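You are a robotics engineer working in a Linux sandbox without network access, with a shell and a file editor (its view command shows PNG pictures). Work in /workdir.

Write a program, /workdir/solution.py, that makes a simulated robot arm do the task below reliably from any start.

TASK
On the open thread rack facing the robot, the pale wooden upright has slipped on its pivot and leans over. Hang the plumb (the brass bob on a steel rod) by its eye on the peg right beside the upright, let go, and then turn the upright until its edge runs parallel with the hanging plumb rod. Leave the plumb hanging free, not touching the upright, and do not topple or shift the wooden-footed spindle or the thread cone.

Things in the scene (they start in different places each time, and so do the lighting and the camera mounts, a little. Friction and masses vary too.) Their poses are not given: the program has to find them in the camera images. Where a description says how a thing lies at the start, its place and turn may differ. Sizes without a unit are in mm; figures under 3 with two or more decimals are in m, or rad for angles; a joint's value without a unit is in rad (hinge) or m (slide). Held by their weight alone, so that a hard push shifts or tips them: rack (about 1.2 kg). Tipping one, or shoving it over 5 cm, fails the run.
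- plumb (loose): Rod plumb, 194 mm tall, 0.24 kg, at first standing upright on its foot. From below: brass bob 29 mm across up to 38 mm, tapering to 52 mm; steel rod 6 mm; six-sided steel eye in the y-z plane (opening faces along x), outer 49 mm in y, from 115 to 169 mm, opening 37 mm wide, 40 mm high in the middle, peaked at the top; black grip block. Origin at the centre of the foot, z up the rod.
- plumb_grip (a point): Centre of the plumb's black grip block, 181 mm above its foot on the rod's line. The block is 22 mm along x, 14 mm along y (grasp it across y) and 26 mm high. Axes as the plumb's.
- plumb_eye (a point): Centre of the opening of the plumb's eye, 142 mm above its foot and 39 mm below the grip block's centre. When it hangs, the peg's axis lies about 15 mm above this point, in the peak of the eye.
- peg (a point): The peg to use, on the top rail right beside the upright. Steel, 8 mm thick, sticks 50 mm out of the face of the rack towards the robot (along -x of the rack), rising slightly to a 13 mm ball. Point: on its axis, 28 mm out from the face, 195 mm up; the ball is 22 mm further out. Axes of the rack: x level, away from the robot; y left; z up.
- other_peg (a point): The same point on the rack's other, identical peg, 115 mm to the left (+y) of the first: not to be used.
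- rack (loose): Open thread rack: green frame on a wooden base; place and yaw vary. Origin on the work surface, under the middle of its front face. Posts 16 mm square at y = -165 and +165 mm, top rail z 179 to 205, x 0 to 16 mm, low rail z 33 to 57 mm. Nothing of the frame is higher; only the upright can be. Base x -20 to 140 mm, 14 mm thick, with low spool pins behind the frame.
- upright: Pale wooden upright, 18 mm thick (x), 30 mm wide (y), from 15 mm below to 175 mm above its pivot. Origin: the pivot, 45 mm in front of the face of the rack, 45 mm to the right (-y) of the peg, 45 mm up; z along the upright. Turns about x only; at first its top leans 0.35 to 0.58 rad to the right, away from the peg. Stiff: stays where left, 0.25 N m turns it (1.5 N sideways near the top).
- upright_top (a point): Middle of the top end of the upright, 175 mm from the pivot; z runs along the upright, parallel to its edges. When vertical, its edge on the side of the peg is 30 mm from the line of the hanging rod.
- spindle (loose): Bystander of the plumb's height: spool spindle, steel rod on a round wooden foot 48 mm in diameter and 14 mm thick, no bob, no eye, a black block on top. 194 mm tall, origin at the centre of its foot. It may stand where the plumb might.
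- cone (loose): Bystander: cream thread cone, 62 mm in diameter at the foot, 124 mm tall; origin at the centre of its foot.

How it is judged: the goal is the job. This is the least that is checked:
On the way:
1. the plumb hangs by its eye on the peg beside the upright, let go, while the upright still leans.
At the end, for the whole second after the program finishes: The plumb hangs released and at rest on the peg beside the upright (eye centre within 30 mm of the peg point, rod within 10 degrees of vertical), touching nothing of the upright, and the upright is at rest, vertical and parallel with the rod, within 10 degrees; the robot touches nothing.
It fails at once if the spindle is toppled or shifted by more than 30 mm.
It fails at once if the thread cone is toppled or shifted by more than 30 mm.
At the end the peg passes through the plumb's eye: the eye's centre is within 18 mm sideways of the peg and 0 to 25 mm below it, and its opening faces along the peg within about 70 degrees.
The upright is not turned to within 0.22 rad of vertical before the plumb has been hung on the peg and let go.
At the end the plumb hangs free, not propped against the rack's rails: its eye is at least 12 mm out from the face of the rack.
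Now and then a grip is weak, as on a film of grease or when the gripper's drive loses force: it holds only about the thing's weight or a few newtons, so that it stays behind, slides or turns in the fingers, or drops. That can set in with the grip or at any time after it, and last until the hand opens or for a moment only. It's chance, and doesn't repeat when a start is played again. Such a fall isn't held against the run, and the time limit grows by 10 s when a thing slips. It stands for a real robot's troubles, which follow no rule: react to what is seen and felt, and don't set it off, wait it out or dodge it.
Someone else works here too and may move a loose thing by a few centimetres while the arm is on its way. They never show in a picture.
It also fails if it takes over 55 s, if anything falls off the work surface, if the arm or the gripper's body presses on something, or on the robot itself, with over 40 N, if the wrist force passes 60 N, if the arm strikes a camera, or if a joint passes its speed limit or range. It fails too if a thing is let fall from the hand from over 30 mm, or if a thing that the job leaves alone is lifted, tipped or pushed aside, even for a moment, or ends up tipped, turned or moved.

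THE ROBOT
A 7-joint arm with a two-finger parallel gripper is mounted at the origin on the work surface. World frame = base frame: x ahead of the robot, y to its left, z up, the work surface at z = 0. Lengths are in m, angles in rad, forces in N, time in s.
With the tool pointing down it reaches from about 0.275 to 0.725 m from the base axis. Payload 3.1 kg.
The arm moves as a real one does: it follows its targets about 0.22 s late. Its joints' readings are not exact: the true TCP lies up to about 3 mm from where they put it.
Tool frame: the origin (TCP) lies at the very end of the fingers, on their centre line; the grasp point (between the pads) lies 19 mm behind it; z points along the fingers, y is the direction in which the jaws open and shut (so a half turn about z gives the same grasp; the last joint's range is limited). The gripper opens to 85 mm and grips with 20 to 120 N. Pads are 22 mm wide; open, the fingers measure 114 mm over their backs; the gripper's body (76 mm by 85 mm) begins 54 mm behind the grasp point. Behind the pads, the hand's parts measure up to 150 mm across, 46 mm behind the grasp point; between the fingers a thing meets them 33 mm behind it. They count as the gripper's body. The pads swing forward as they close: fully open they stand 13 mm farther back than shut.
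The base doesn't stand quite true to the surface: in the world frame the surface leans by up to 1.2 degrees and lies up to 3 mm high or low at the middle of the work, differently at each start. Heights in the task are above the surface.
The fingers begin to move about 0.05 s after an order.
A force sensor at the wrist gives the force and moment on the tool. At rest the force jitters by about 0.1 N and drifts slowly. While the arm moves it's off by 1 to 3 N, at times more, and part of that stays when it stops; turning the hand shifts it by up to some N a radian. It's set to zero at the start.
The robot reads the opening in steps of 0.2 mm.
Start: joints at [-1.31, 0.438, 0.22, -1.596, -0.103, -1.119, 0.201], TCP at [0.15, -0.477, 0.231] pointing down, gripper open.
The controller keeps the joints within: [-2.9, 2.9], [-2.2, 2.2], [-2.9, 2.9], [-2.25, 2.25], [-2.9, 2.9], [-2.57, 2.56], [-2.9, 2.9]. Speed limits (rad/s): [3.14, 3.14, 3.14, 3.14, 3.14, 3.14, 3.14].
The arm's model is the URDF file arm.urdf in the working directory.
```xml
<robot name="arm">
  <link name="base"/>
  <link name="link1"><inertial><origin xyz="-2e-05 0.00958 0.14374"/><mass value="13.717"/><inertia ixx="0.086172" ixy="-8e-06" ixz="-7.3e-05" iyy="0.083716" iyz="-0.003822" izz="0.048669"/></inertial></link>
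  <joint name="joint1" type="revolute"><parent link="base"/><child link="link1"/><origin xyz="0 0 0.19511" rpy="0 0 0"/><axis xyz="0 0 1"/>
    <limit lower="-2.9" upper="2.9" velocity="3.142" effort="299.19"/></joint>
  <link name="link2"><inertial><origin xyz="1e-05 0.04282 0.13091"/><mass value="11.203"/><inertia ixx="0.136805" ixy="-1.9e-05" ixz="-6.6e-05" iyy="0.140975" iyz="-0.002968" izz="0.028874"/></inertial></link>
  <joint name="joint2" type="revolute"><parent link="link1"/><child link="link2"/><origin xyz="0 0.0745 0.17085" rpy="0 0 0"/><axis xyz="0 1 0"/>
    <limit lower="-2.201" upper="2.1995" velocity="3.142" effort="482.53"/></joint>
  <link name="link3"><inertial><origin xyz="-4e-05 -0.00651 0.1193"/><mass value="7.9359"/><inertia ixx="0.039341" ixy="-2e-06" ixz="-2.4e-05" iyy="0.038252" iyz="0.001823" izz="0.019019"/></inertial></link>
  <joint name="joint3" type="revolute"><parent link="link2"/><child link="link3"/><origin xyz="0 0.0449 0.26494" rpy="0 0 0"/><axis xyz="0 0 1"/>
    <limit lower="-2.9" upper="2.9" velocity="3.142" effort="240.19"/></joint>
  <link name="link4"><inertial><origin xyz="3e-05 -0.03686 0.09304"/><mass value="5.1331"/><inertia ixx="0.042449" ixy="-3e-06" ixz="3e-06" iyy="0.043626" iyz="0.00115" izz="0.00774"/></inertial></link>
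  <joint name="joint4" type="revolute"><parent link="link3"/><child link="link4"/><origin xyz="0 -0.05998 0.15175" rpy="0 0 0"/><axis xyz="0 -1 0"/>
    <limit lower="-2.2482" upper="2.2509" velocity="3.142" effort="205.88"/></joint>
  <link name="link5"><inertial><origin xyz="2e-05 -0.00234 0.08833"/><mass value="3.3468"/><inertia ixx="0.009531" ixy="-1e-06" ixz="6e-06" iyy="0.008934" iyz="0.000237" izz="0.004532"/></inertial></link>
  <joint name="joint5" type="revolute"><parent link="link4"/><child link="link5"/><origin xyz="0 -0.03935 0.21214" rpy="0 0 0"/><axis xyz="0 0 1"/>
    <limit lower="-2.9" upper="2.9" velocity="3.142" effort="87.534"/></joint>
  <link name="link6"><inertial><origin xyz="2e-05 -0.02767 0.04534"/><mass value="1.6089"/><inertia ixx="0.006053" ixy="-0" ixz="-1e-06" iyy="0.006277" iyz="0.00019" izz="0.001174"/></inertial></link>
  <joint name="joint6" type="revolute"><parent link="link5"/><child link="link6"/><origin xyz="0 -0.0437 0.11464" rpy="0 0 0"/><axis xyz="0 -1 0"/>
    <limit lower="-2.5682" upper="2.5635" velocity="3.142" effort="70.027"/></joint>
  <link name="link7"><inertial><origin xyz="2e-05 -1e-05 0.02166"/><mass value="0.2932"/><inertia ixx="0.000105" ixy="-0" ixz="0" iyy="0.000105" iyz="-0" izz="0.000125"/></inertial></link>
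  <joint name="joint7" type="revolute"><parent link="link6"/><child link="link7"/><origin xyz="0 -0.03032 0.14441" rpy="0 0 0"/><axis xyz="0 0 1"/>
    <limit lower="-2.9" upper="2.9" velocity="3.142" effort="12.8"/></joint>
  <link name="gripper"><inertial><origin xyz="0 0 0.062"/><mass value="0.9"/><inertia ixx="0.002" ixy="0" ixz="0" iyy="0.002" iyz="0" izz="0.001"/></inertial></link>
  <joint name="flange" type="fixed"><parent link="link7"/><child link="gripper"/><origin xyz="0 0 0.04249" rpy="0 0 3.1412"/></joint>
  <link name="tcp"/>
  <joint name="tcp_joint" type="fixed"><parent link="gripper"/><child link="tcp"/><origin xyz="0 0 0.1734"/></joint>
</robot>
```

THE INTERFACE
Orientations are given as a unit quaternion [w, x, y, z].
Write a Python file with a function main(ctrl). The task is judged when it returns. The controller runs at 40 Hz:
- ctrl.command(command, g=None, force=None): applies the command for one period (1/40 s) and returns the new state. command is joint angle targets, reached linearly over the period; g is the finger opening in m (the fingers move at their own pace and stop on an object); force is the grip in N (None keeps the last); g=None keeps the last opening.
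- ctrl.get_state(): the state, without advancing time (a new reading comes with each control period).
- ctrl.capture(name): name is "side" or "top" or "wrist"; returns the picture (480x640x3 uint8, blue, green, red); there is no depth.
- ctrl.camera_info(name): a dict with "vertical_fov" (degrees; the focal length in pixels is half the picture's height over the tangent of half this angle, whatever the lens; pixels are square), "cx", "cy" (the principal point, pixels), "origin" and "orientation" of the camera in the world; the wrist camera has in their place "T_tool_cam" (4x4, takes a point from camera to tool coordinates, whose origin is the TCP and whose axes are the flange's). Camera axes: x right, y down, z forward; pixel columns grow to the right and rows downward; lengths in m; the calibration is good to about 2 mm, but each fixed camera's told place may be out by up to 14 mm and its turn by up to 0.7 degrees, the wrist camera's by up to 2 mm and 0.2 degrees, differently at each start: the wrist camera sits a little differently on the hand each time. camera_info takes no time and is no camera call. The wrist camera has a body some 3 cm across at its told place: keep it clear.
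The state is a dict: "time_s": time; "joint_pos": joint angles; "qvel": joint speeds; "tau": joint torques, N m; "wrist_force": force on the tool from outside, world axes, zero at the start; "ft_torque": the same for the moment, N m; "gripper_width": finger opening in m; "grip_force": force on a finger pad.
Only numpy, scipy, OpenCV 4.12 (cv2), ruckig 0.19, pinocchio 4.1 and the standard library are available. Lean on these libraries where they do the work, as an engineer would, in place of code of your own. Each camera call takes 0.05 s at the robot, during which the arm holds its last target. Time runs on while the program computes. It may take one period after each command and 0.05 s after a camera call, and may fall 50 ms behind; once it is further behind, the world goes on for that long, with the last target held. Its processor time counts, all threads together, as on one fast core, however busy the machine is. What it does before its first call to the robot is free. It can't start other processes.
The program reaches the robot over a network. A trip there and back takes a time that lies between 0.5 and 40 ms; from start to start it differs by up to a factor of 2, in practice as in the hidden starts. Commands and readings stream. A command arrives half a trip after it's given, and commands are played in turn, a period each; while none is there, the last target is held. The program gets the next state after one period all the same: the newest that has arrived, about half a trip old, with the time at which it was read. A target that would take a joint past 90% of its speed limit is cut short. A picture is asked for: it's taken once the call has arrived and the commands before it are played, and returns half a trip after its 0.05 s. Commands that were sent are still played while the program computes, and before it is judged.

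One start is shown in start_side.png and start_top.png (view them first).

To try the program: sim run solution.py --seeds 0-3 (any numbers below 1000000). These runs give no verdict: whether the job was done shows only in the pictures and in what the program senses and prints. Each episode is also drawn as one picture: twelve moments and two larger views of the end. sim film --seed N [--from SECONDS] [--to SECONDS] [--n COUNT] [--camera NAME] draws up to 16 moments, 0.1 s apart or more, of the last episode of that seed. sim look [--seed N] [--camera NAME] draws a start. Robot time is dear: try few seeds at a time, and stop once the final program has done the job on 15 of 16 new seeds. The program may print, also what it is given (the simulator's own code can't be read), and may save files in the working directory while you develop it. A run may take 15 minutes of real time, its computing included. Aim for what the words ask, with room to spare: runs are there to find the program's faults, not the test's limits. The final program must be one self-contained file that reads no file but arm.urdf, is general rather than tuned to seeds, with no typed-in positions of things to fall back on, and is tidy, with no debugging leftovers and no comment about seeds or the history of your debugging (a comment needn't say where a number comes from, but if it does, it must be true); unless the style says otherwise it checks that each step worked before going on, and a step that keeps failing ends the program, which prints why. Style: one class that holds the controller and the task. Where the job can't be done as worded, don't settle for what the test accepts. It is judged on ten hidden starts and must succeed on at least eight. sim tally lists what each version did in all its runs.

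View /workdir/start_side.png

View /workdir/start_top.png

```bash
cd /workdir; ls -la; cat arm.urdf | head -5; sim --help; nproc; python3 -V; python3 -c "import matplotlib"
```

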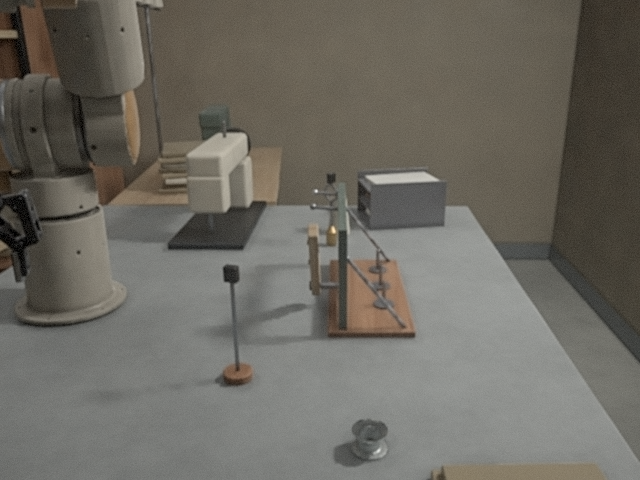

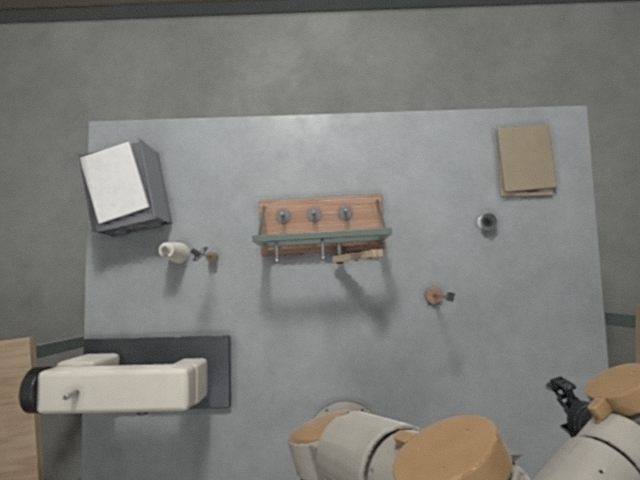

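```text
total 800
drwxr-xr-x  3 agent agent   4096 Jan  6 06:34 .
drwxr-xr-x 23 root  root    4096 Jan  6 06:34 ..
-rw-r--r--  1 agent agent   3505 Jan  1  1970 arm.urdf
drwxr-xr-x  2 agent agent   4096 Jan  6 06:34 pics
-rw-r--r--  1 agent agent 418022 Jan  1  1970 start_side.png
-rw-r--r--  1 agent agent 378800 Jan  1  1970 start_top.png
<robot name="arm">
  <link name="base"/>
  <link name="link1"><inertial><origin xyz="-2e-05 0.00958 0.14374"/><mass value="13.717"/><inertia ixx="0.086172" ixy="-8e-06" ixz="-7.3e-05" iyy="0.083716" iyz="-0.003822" izz="0.048669"/></inertial></link>
  <joint name="joint1" type="revolute"><parent link="base"/><child link="link1"/><origin xyz="0 0 0.19511" rpy="0 0 0"/><axis xyz="0 0 1"/>
    <limit lower="-2.9" upper="2.9" velocity="3.142" effort="299.19"/></joint>
usage: sim [-h] {run,look,film,tally} ...

positional arguments:
  {run,look,film,tally}

options:
  -h, --help            show this help message and exit
4
Python 3.13.15
Traceback (most recent call last):
  File "<string>", line 1, in <module>
    import matplotlib
ModuleNotFoundError: No module named 'matplotlib'
```

```bash
cd /workdir; for c in run look film tally; do sim $c --help; done; sim look --seed 1; sim look --seed 2 --camera top; sim look --seed 2 --camera wrist; ls pics; sim tally
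```

```text
usage: sim run [-h] [--seeds SEEDS] [--film] program

positional arguments:
  program

options:
  -h, --help     show this help message and exit
  --seeds SEEDS
  --film
usage: sim look [-h] [--seed SEED] [--camera CAMERA]

options:
  -h, --help       show this help message and exit
  --seed SEED
  --camera CAMERA
usage: sim film [-h] [--seed SEED] [--from START] [--to STOP] [--n N]
                [--camera CAMERA]

options:
  -h, --help       show this help message and exit
  --seed SEED
  --from START
  --to STOP
  --n N
  --camera CAMERA
usage: sim tally [-h] [program]

positional arguments:
  program

options:
  -h, --help  show this help message and exit
picture: /workdir/pics/look_1.png
picture: /workdir/pics/look_2.png
picture: /workdir/pics/look_3.png
look_1.png
look_2.png
look_3.png
no runs yet
```

View /workdir/pics/look_1.png

View /workdir/pics/look_2.png

View /workdir/pics/look_3.png

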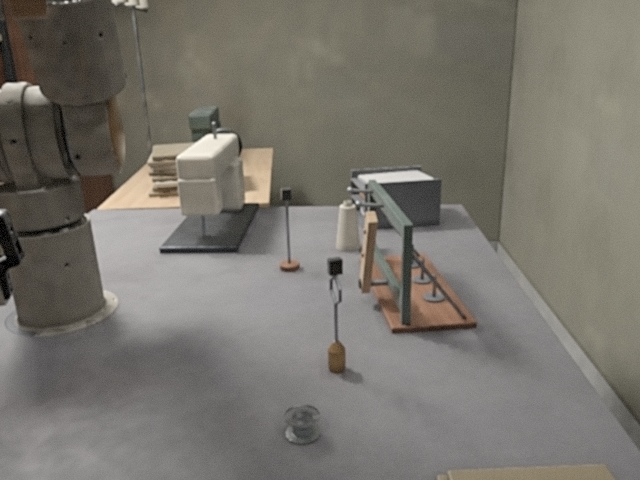

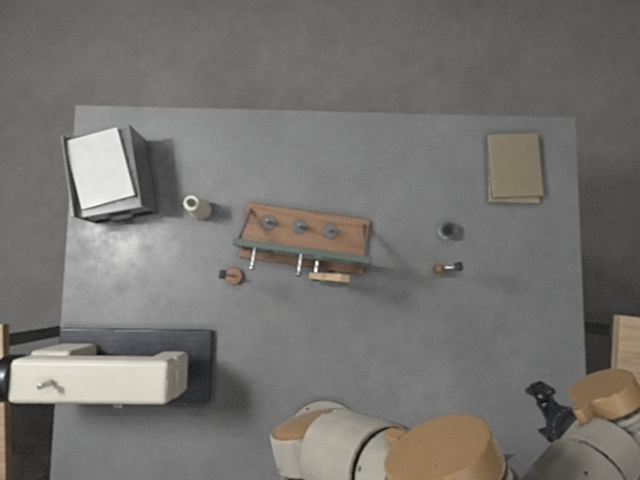

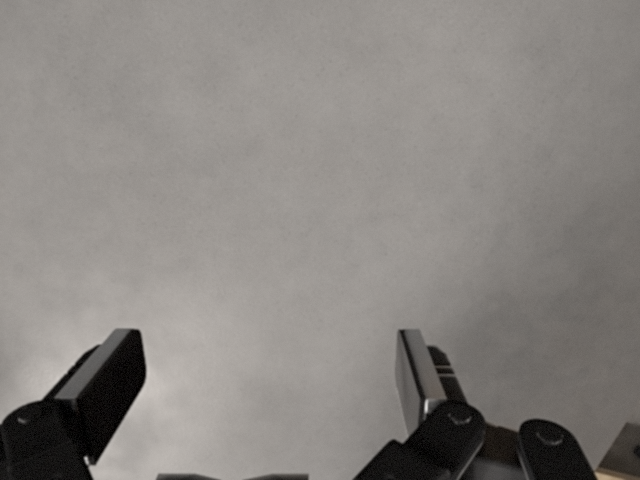

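```bash
cd /workdir; mkdir -p dev data; cat > dev/probe.py <<'E'
import numpy as np, cv2, pickle, time
def main(ctrl):
    s=ctrl.get_state(); print(s)
    d={}
    for n in ("side","top","wrist"):
        d[n]=(ctrl.camera_info(n), ctrl.capture(n)); print(n,d[n][0])
    print(ctrl.get_state()['time_s'])
    pickle.dump(d,open('/workdir/data/probe_%d.pkl'%int(time.time()*1000),'wb'))
E
sim run dev/probe.py --seeds 0-1; ls data pics
for s in 3 4 5 6 7 8 9 10 11 12 13 14; do sim look --seed $s --camera top; done
```

```text
seed 0: ran (1.54 s)
  peaks (forces smoothed over 0.04 s; joint_speed as a share of its limit): {'wrist_N': 0.3, 'joint_speed': 0.0}
  printed:
    {'time_s': 0.0, 'joint_pos': array([-1.3095337 ,  0.4451192 ,  0.22061801, -1.59596699, -0.10168023,
           -1.11941454,  0.20130946]), 'qvel': array([-0.00752404, -0.00346587, -0.00741561,  0.00265382, -0.00149457,
            0.00178402,  0.00047849]), 'tau': array([-8.45341171e-01, -6.20230574e+01, -3.30380512e+00,  3.11121474e+01,
           -1.88306166e+00,  2.12631799e-02,  4.23221350e-02]), 'wrist_force': array([0., 0., 0.]), 'ft_torque': array([-0.0015593 , -0.00100861, -0.00234543]), 'grip_force': 0.0, 'gripper_width': 0.085478}
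    side {'vertical_fov': 45.29987318671002, 'cx': 323.2913504658355, 'cy': 234.07855270701984, 'origin': array([ 0.57842979, -1.06193047,  0.47708613]), 'orientation': array([-0.59457188,  0.80378283,  0.01755036, -0.01046073])}
    top {'vertical_fov': 56.172584016581965, 'cx': 317.8337834781013, 'cy': 245.4975844921418, 'origin': array([0.43706851, 0.01772477, 1.28204397]), 'orientation': array([ 0.03450101, -0.70163488,  0.711146  , -0.02809871])}
    wrist {'vertical_fov': 56.997477776220094, 'cx': 325.30870826988064, 'cy': 237.61835531436088, 'T_tool_cam': array([[-5.41561699e-04, -9.45522985e-01, -3.25554898e-01,
             8.37529157e-02],
           [ 9.99999821e-01, -4.29510039e-04, -4.16058825e-04,
             1.86167471e-02],
           [ 2.53564085e-04, -3.25555065e-01,  9.45523049e-01,
            -1.42697218e-01],
           [ 0.00000000e+00,  0.00000000e+00,  0.00000000e+00,
             1.00000000e+00]])}
    0.225
seed 1: ran (1.55 s)
  peaks (forces smoothed over 0.04 s; joint_speed as a share of its limit): {'wrist_N': 0.23, 'joint_speed': 0.0}
  printed:
    {'time_s': 0.0, 'joint_pos': array([-1.30977268,  0.43797152,  0.2204783 , -1.60168491, -0.10171525,
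           -1.11939562,  0.20129679]), 'qvel': array([-0.00521745, -0.00089688, -0.00087899,  0.00149989,  0.00051439,
            0.00174591,  0.00084559]), 'tau': array([ 6.92450805e-01, -8.77735699e+01, -2.88379258e+00,  2.10504122e+01,
           -1.78544672e+00,  3.38002162e-02,  4.15361186e-02]), 'wrist_force': array([0., 0., 0.]), 'ft_torque': array([ 0.00231449, -0.00529545,  0.00156671]), 'grip_force': 0.0, 'gripper_width': 0.085478}
    side {'vertical_fov': 45.29987318671002, 'cx': 323.2913504658355, 'cy': 234.07855270701984, 'origin': array([ 0.58637532, -1.04250302,  0.50217584]), 'orientation': array([-0.58141296,  0.81316643, -0.00243762, -0.02670908])}
    top {'vertical_fov': 56.172584016581965, 'cx': 317.8337834781013, 'cy': 245.4975844921418, 'origin': array([0.43067837, 0.04700932, 1.29584952]), 'orientation': array([ 0.03123745, -0.69932069,  0.71360639, -0.02721623])}
    wrist {'vertical_fov': 56.997477776220094, 'cx': 325.30870826988064, 'cy': 237.61835531436088, 'T_tool_cam': array([[-5.41561699e-04, -9.45522985e-01, -3.25554898e-01,
             8.37530035e-02],
           [ 9.99999821e-01, -4.29510039e-04, -4.16058825e-04,
             1.86169030e-02],
           [ 2.53564085e-04, -3.25555065e-01,  9.45523049e-01,
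            -1.42698487e-01],
           [ 0.00000000e+00,  0.00000000e+00,  0.00000000e+00,
             1.00000000e+00]])}
    0.2333
2 run
data:
probe_1799217290472.pkl
probe_1799217290666.pkl

pics:
look_1.png
look_2.png
look_3.png
picture: /workdir/pics/look_4.png
picture: /workdir/pics/look_5.png
picture: /workdir/pics/look_6.png
picture: /workdir/pics/look_7.png
picture: /workdir/pics/look_8.png
picture: /workdir/pics/look_9.png
picture: /workdir/pics/look_10.png
picture: /workdir/pics/look_11.png
picture: /workdir/pics/look_12.png
picture: /workdir/pics/look_13.png
picture: /workdir/pics/look_14.png
picture: /workdir/pics/look_15.png
```

```bash
cd /workdir; python3 -c "
import cv2,numpy as np
ims=[cv2.imread('pics/look_%d.png'%i)[90:420,40:620] for i in range(4,16)]
cv2.imwrite('data/m.png',np.vstack([np.hstack(ims[i:i+3]) for i in range(0,12,3)]))"
```

View /workdir/data/m.png

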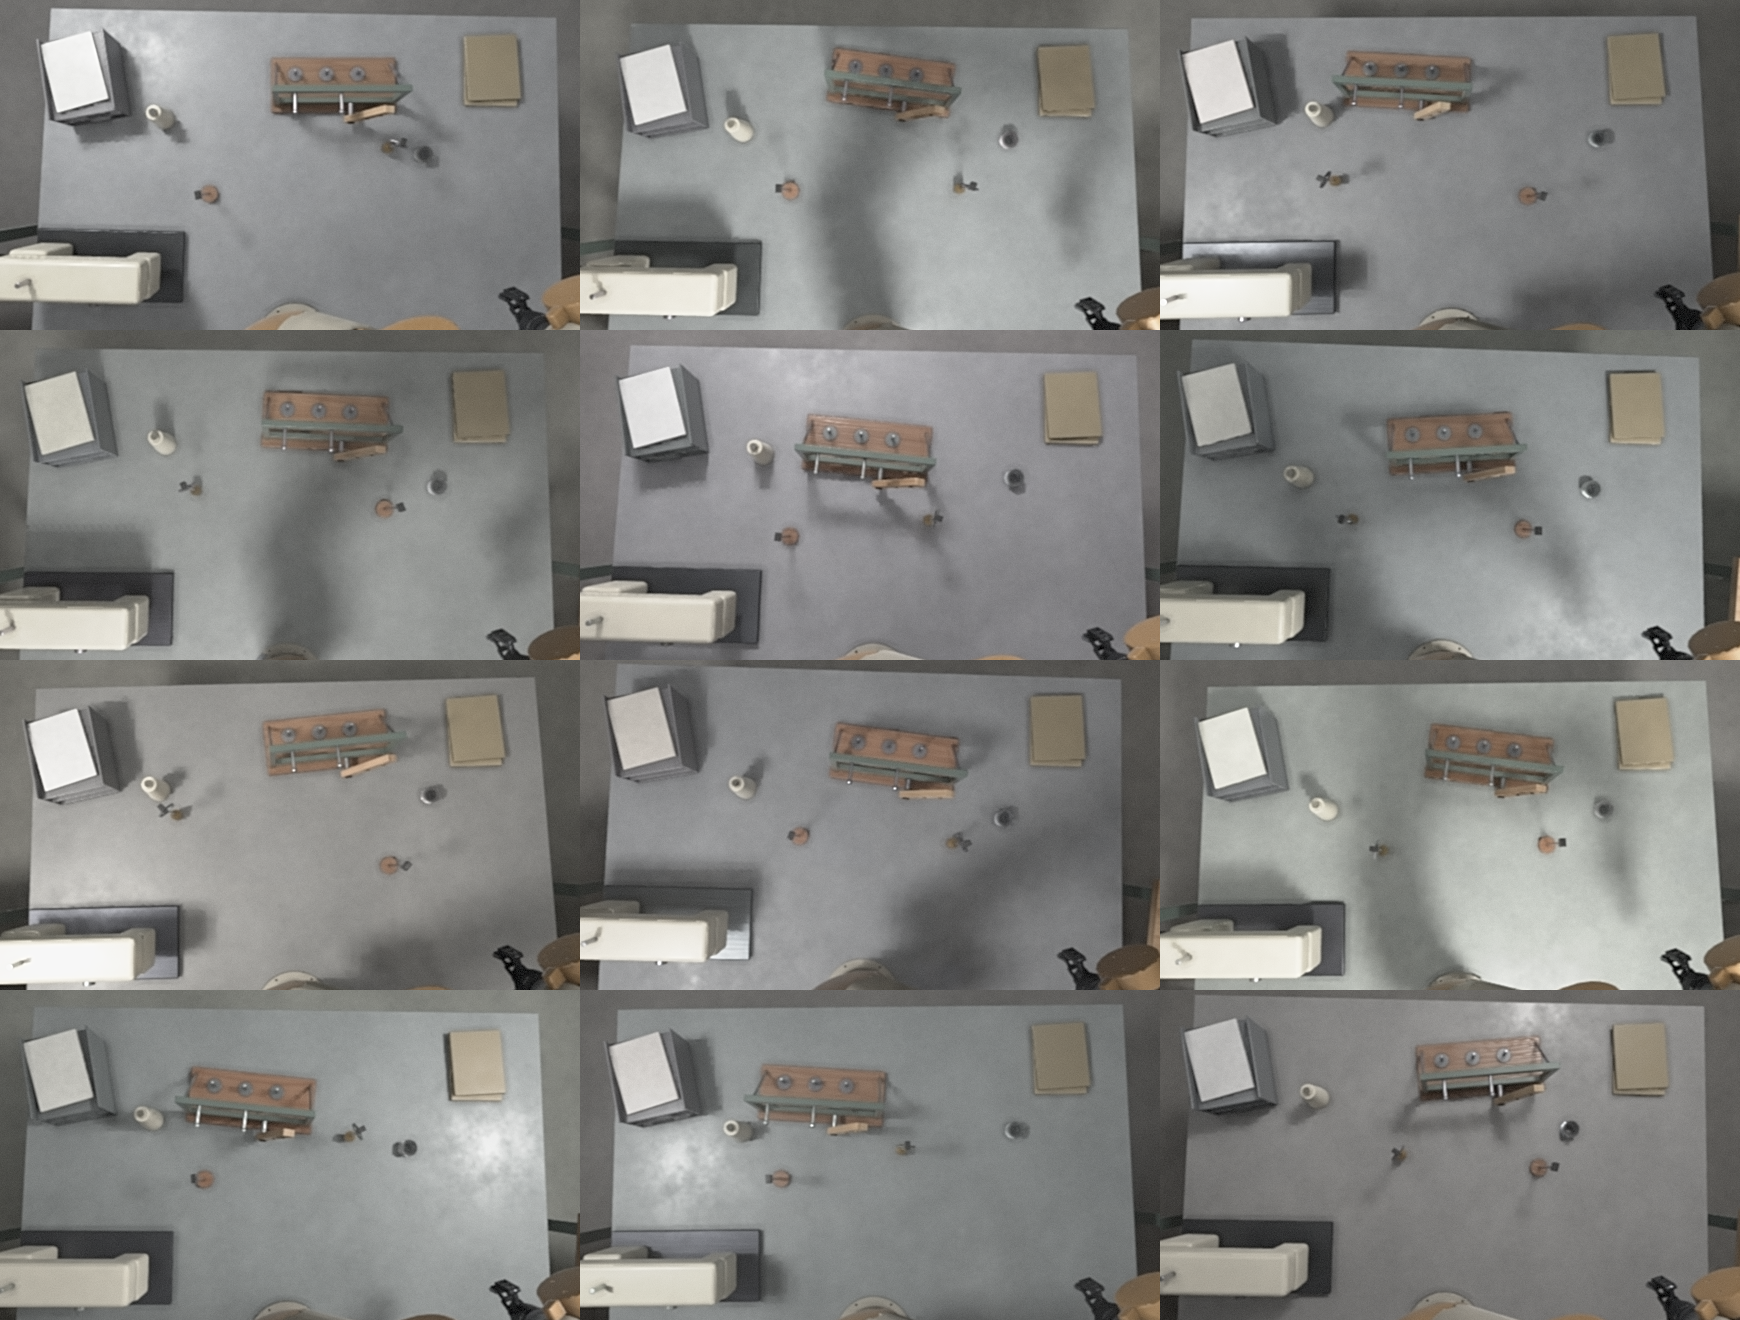

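```bash
cd /workdir; cat > dev/a.py <<'E'
import cv2,numpy as np
rows=[]
for i in range(4,16):
    im=cv2.imread('pics/look_%d.png'%i)
    f=cv2.GaussianBlur(im.astype(np.float32),(0,0),1.0)+4
    L=np.log(f); rb=L[...,2]-L[...,0]; g=L[...,1]-(L[...,0]+L[...,2])/2
    rb-=np.median(rb[120:350,100:560]); g-=np.median(g[120:350,100:560])
    v=np.dstack([np.clip(g*1200,0,255),np.clip(g*1200,0,255),np.clip(rb*350,0,255)]).astype(np.uint8)
    rows.append(v[90:420,40:620])
cv2.imwrite('data/m.png',np.vstack([np.hstack(rows[i:i+3]) for i in range(0,12,3)]))
import pinocchio as pin
m=pin.buildModelFromUrdf('arm.urdf');d=m.createData()
q=np.array([-1.31, 0.438, 0.22, -1.596, -0.103, -1.119, 0.201])
pin.framesForwardKinematics(m,d,q);print(d.oMf[m.getFrameId('tcp')])
for j in range(1,8):print(d.oMi[j].translation)
E
python3 dev/a.py
```

View /workdir/data/m.png

```text
  R =
    0.300385    -0.953818  4.18165e-05
   -0.953818    -0.300385  4.19701e-05
-2.74708e-05 -5.24926e-05           -1
  p =  0.150018 -0.476959  0.231146

[0.      0.      0.19511]
[0.07198078 0.01920983 0.36596   ]
[ 0.14433677 -0.07778172  0.60589012]
[ 0.10743393 -0.16651296  0.73776358]
[ 0.1647944  -0.35089092  0.64150173]
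[ 0.1765284  -0.4622863   0.59144775]
[ 0.15000947 -0.47696794  0.44703602]
```

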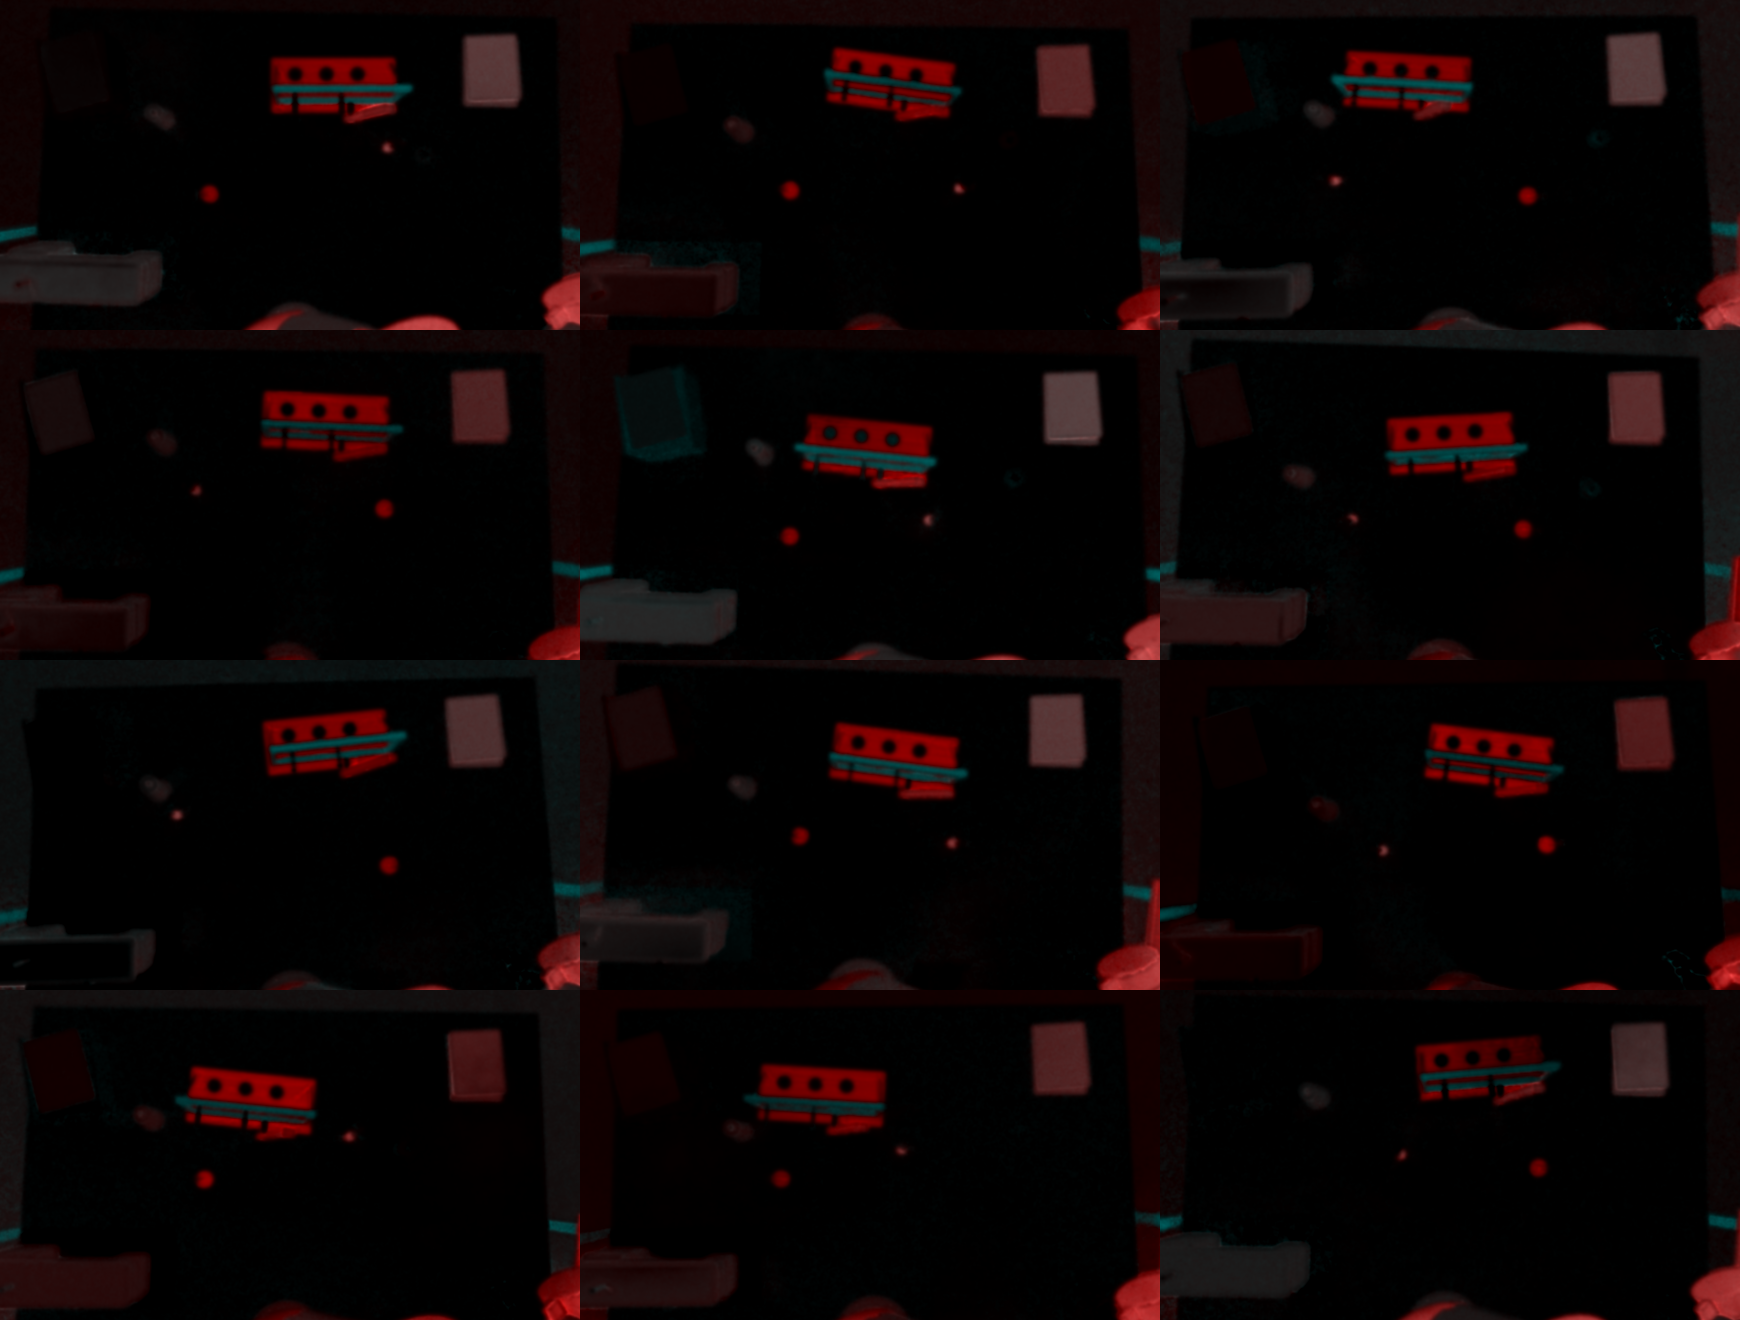

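```bash
cd /workdir; cat > dev/collect.py <<'E'
import numpy as np, cv2, pickle, time, pinocchio as pin, ruckig
from scipy.spatial.transform import Rotation as Rot
M=pin.buildModelFromUrdf('arm.urdf');D=M.createData();F=M.getFrameId('tcp')
def fk(q):
    pin.framesForwardKinematics(M,D,np.asarray(q));return D.oMf[F].homogeneous.copy()
def ik(T,q):
    q=np.array(q)
    for i in range(100):
        C=fk(q);e=np.r_[T[:3,3]-C[:3,3],pin.log3(T[:3,:3]@C[:3,:3].T)]
        J=pin.computeFrameJacobian(M,D,q,F,pin.LOCAL_WORLD_ALIGNED)
        dq=np.linalg.solve(np.vstack([J,np.eye(7)[2]]),np.r_[e,-q[2]])
        q+=dq*min(1,0.3/np.abs(dq).max())
        if np.abs(dq).max()<1e-6:break
    return q
def pose(p,yaw,pitch=0):
    T=np.eye(4);T[:3,:3]=Rot.from_euler('ZYX',[yaw,pitch,np.pi]).as_matrix();T[:3,3]=p;return T
def main(ctrl):
    rec=[];log=[]
    s=ctrl.get_state();qc=s['joint_pos'].copy()
    def cap(n,tag):
        im=ctrl.capture(n);rec.append(dict(tag=tag,name=n,im=im,info=ctrl.camera_info(n),q=ctrl.get_state()['joint_pos'],qc=qc.copy()));return rec[-1]
    def go(T,g=None):
        nonlocal qc
        q=ik(T,qc); assert np.all(np.abs(q)<M.upperPositionLimit),q
        inp=ruckig.InputParameter(7);inp.current_position=qc;inp.target_position=q;inp.max_velocity=[1.5]*6+[2.4];inp.max_acceleration=[3]*6+[6];inp.max_jerk=[15]*7
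        inp.synchronization=ruckig.Synchronization.Phase
        tr=ruckig.Trajectory(7);ruckig.Ruckig(7).calculate(inp,tr)
        for t in np.arange(0.025,tr.duration+0.8,0.025):
            qc=np.array(tr.at_time(min(t,tr.duration))[0]);s=ctrl.command(qc,g);log.append((qc,s))
        print(np.round(q,2),np.round(1000*(s['joint_pos']-q),1),np.round(1000*(fk(s['joint_pos'])-T)[:3,3],1),s['wrist_force'].round(2),round(s['time_s'],2))
    cap('side','s');r=cap('top','t');info=r['info']
    L=np.log(cv2.GaussianBlur(r['im'].astype(np.float32),(0,0),1.0)+4);rb=L[...,2]-L[...,0];g=L[...,1]-(L[...,0]+L[...,2])/2
    rb-=np.median(rb[120:350,100:560]);g-=np.median(g[120:350,100:560])
    def bp(u,v,z):
        f=240/np.tan(np.radians(info['vertical_fov'])/2);d=Rot.from_quat(info['orientation'],scalar_first=True).apply([(u-info['cx'])/f,(v-info['cy'])/f,1]);o=info['origin'];return o+d*(z-o[2])/d[2]
    n,lab,st,c=cv2.connectedComponentsWithStats((rb>0.3).astype(np.uint8))
    for i in range(1,n):
        p=bp(*c[i],0.03)
        if 15<st[i,4]<170 and 0.3<p[0]<0.7 and 0.12<abs(p[1])<0.45 and g[lab==i].mean()>0.03: bob=p;print('bob',p,st[i,4])
    n,lab,st,c=cv2.connectedComponentsWithStats(((g>0.05)&(rb<0.1)).astype(np.uint8))
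    i=max((i for i in range(1,n) if abs(bp(*c[i],.2)[1])<0.2 and .4<bp(*c[i],.2)[0]<.8),key=lambda i:st[i,4]);rack=bp(*c[i],.18);print('rack',rack)
    go(pose([.3,-.35,.33],-0.8))
    x,y=rack[:2]
    go(pose([x-.09,y,.33],0));cap('wrist','rack_high')
    go(pose([x-.10,y,.235],0));cap('wrist','rack_low')
    go(pose([x-.10,y,.33],0))
    go(pose([x-.09,y,.33],2.6,0.25));cap('wrist','rack_front')
    go(pose([x-.09,y-.03,.27],2.6,0.25));cap('wrist','rack_front2')
    go(pose([x-.09,y,.33],1.0))
    x,y=bob[:2]
    go(pose([x+.03,y,.28],0));cap('wrist','p0')
    go(pose([x,y,.225],0));cap('wrist','p1')
    go(pose([x,y,.225],1.5));cap('wrist','p2')
    go(pose([x,y-.03,.235],1.5,0.5));cap('wrist','p3');cap('side','s2')
    go(pose([x,y,.30],0),0.0);cap('wrist','closed')
    pickle.dump((rec,log,bob,rack),open('/workdir/data/col_%d.pkl'%int(time.time()*1000),'wb'))
E
sim run dev/collect.py --seeds 0-2; ls data
```

```text
seed 0: stopped at 13.88 s: the program stopped with an error, or used up its computing time (13.88 s)
  peaks (forces smoothed over 0.04 s; joint_speed as a share of its limit): {'wrist_N': 1.85, 'joint_speed': 0.76}
  printed:
    Traceback (most recent call last):
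      File "/workdir/dev/collect.py", line 50, in main
        x,y=bob[:2]
            ^^^
    UnboundLocalError: cannot access local variable 'bob' where it is not associated with a value
    rack [ 0.63136297 -0.14450098  0.18      ]
    [-0.74  0.34  0.   -1.44 -0.   -1.36  0.06] [-0.5  0.2  0.1 -0.1 -0.1  0.1  0. ] [-0.1 -0.1 -0.1] [-1.92  0.25 -0.48] 2.02
    [-0.16  0.59  0.   -1.05 -0.   -1.5  -0.16] [-0.5 -0.2  0.1 -0.1  0.   0.  -0. ] [-0.1 -0.2  0.1] [-4.91 -2.07 -0.51] 3.92
    [-0.17  0.62  0.   -1.3  -0.   -1.22 -0.17] [ 0.6 -0.4  0.2  0.3 -0.1 -0.2 -0. ] [0.2 0.3 0.3] [-4.92 -2.01 -0.17] 5.62
    [-0.17  0.56  0.   -1.09 -0.   -1.48 -0.17] [ 0.   0.2 -0.4 -0.3 -0.   0.2 -0. ] [-0.1 -0.2 -0.2] [-4.67 -1.86 -0.38] 7.31
    [-0.1   0.38  0.   -1.45 -0.12 -1.09 -2.65] [-0.  -0.9 -0.9  0.2  0.3 -0.3  0. ] [-0.2 -0.4  0.6] [ 0.91 -8.    0.86] 9.93
    [-0.16  0.44  0.   -1.55 -0.12 -0.93 -2.7 ] [ 0.1 -0.1  0.4  0.1 -0.2 -0.   0. ] [0.2 0.2 0.1] [ 0.78 -7.62  0.4 ] 11.52
    [-0.16  0.59  0.   -1.05 -0.   -1.5  -1.16] [ 0.   0.4  0.7 -0.2 -0.   0.3 -0.1] [ 0.1  0.3 -0.4] [-5.   -6.03 -0.09] 13.87
seed 1: stopped at 14.10 s: the program stopped with an error, or used up its computing time (14.1 s)
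  peaks (forces smoothed over 0.04 s; joint_speed as a share of its limit): {'wrist_N': 2.02, 'joint_speed': 0.76}
  printed:
    Traceback (most recent call last):
      File "/workdir/dev/collect.py", line 50, in main
        x,y=bob[:2]
            ^^^
    UnboundLocalError: cannot access local variable 'bob' where it is not associated with a value
    rack [0.6544988  0.09318511 0.18      ]
    [-0.74  0.34  0.   -1.44 -0.   -1.36  0.06] [-0.5  0.1  0.1 -0.2 -0.1  0.1  0. ] [-0.2 -0.1 -0.1] [0.68 1.11 0.13] 2.02
    [ 0.26  0.62  0.   -0.99 -0.   -1.53  0.26] [-0.6 -0.2  0.3 -0.1  0.   0.  -0.1] [ 0.  -0.2  0. ] [ 0.86  3.55 -0.2 ] 4.17
    [ 0.26  0.64  0.   -1.25 -0.   -1.25  0.26] [ 0.  -0.2 -0.2  0.3 -0.  -0.2  0. ] [ 0.1 -0.1  0.3] [0.64 3.27 0.22] 5.88
    [ 0.26  0.6   0.   -1.04 -0.   -1.51  0.26] [ 0.   0.2 -0.4 -0.3  0.   0.2 -0. ] [-0.1 -0.2 -0.2] [0.4  3.24 0.03] 7.57
    [ 0.38  0.46  0.   -1.35 -0.21 -1.19 -2.15] [-0.  -0.7 -0.7  0.2  0.3 -0.3  0.1] [-0.  -0.3  0.5] [-5.1   3.11 -0.44] 10.17
    [ 0.32  0.48  0.   -1.51 -0.23 -1.   -2.17] [ 0.1 -0.1  0.1  0.2 -0.  -0.  -0. ] [0.1 0.1 0.1] [-4.61  3.13 -0.85] 11.78
    [ 0.26  0.62  0.   -0.99 -0.   -1.53 -0.74] [ 0.   0.3  0.4 -0.3 -0.3  0.3 -0.1] [ 0.   0.1 -0.3] [-0.95  5.4  -0.31] 14.08
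seed 2: ran (25.65 s)
  peaks (forces smoothed over 0.04 s; joint_speed as a share of its limit): {'wrist_N': 2.12, 'joint_speed': 0.75}
  printed:
    bob [ 0.4909851 -0.3160454  0.03     ] 46
    rack [0.51992314 0.055814   0.18      ]
    [-0.74  0.34  0.   -1.44 -0.   -1.36  0.06] [-0.5  0.2  0.1 -0.2 -0.1  0.1  0. ] [-0.2 -0.1 -0.2] [-0.24  0.25 -0.15] 2.02
    [ 0.25  0.27  0.   -1.53 -0.   -1.33  0.25] [-0.5 -0.1 -0.5  0.2 -0.1 -0.3 -0.1] [ 0.  -0.5  0.1] [-0.49  0.71  0.4 ] 4.17
    [ 0.26  0.34  0.   -1.76 -0.   -1.05  0.26] [-0.  -0.1 -0.3  0.2  0.5 -0.  -0. ] [0.  0.  0.1] [-0.51  0.91  0.54] 5.9
    [ 0.26  0.25  0.   -1.57 -0.   -1.33  0.26] [-0.   0.2  0.1 -0.3  0.6  0.2 -0. ] [-0.1  0.2 -0.2] [-0.68  1.13  0.1 ] 7.6
    [ 0.42  0.13  0.   -1.81 -0.23 -1.07 -2.08] [-0.  -0.7  0.1  0.2  0.1 -0.3  0.1] [0.  0.  0.3] [-2.14  0.07 -0.19] 10.18
    [ 0.34  0.17  0.   -1.96 -0.25 -0.87 -2.11] [ 0.1 -0.1  0.4  0.1 -0.  -0.   0. ] [0.1 0.3 0.1] [-2.19 -0.02  0.08] 11.8
    [ 0.25  0.27  0.   -1.53 -0.   -1.33 -0.75] [ 0.   0.4  0.7 -0.2 -0.2  0.2 -0.1] [ 0.   0.3 -0.3] [-0.79  1.14 -0.26] 14.1
    [-0.46  0.74  0.   -0.93 -0.   -1.47 -0.46] [ 0.5 -0.1  0.4 -0.1  0.2  0.   0. ] [ 0.3  0.5 -0.1] [-0.61  1.29  0.48] 16.07
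    [-0.48  0.7   0.   -1.17 -0.   -1.27 -0.48] [ 0.   0.1 -0.2  0.2  0.1 -0.1  0.1] [-0.  -0.1  0. ] [-0.43  1.01 -0.29] 17.75
    [-0.48  0.7   0.   -1.17  0.   -1.27 -1.98] [-0.   0.  -0.2  0.   0.1 -0.   0. ] [-0.1 -0.1  0. ] [-1.79  1.1  -0.  ] 20.08
    [-0.26  0.61  0.   -1.58 -0.62 -0.95 -1.39] [-0.2  0.2 -0.3  0.1  0.1 -0.  -0.1] [-0.1 -0.2 -0. ] [-1.46  0.44 -0.35] 22.09
    [-0.48  0.66  0.   -1.01 -0.   -1.47 -0.48] [ 0.3 -0.1 -0.4 -0.3 -0.2  0.2 -0. ] [-0.1 -0.   0. ] [-0.18  1.04  0.35] 24.27
seed 0 drawn, picture: /workdir/pics/film_5_0.png
seed 1 drawn, picture: /workdir/pics/film_5_1.png
seed 2 drawn, picture: /workdir/pics/film_5_2.png
3 run
col_1799217507601.pkl
m.png
probe_1799217290472.pkl
probe_1799217290666.pkl
```

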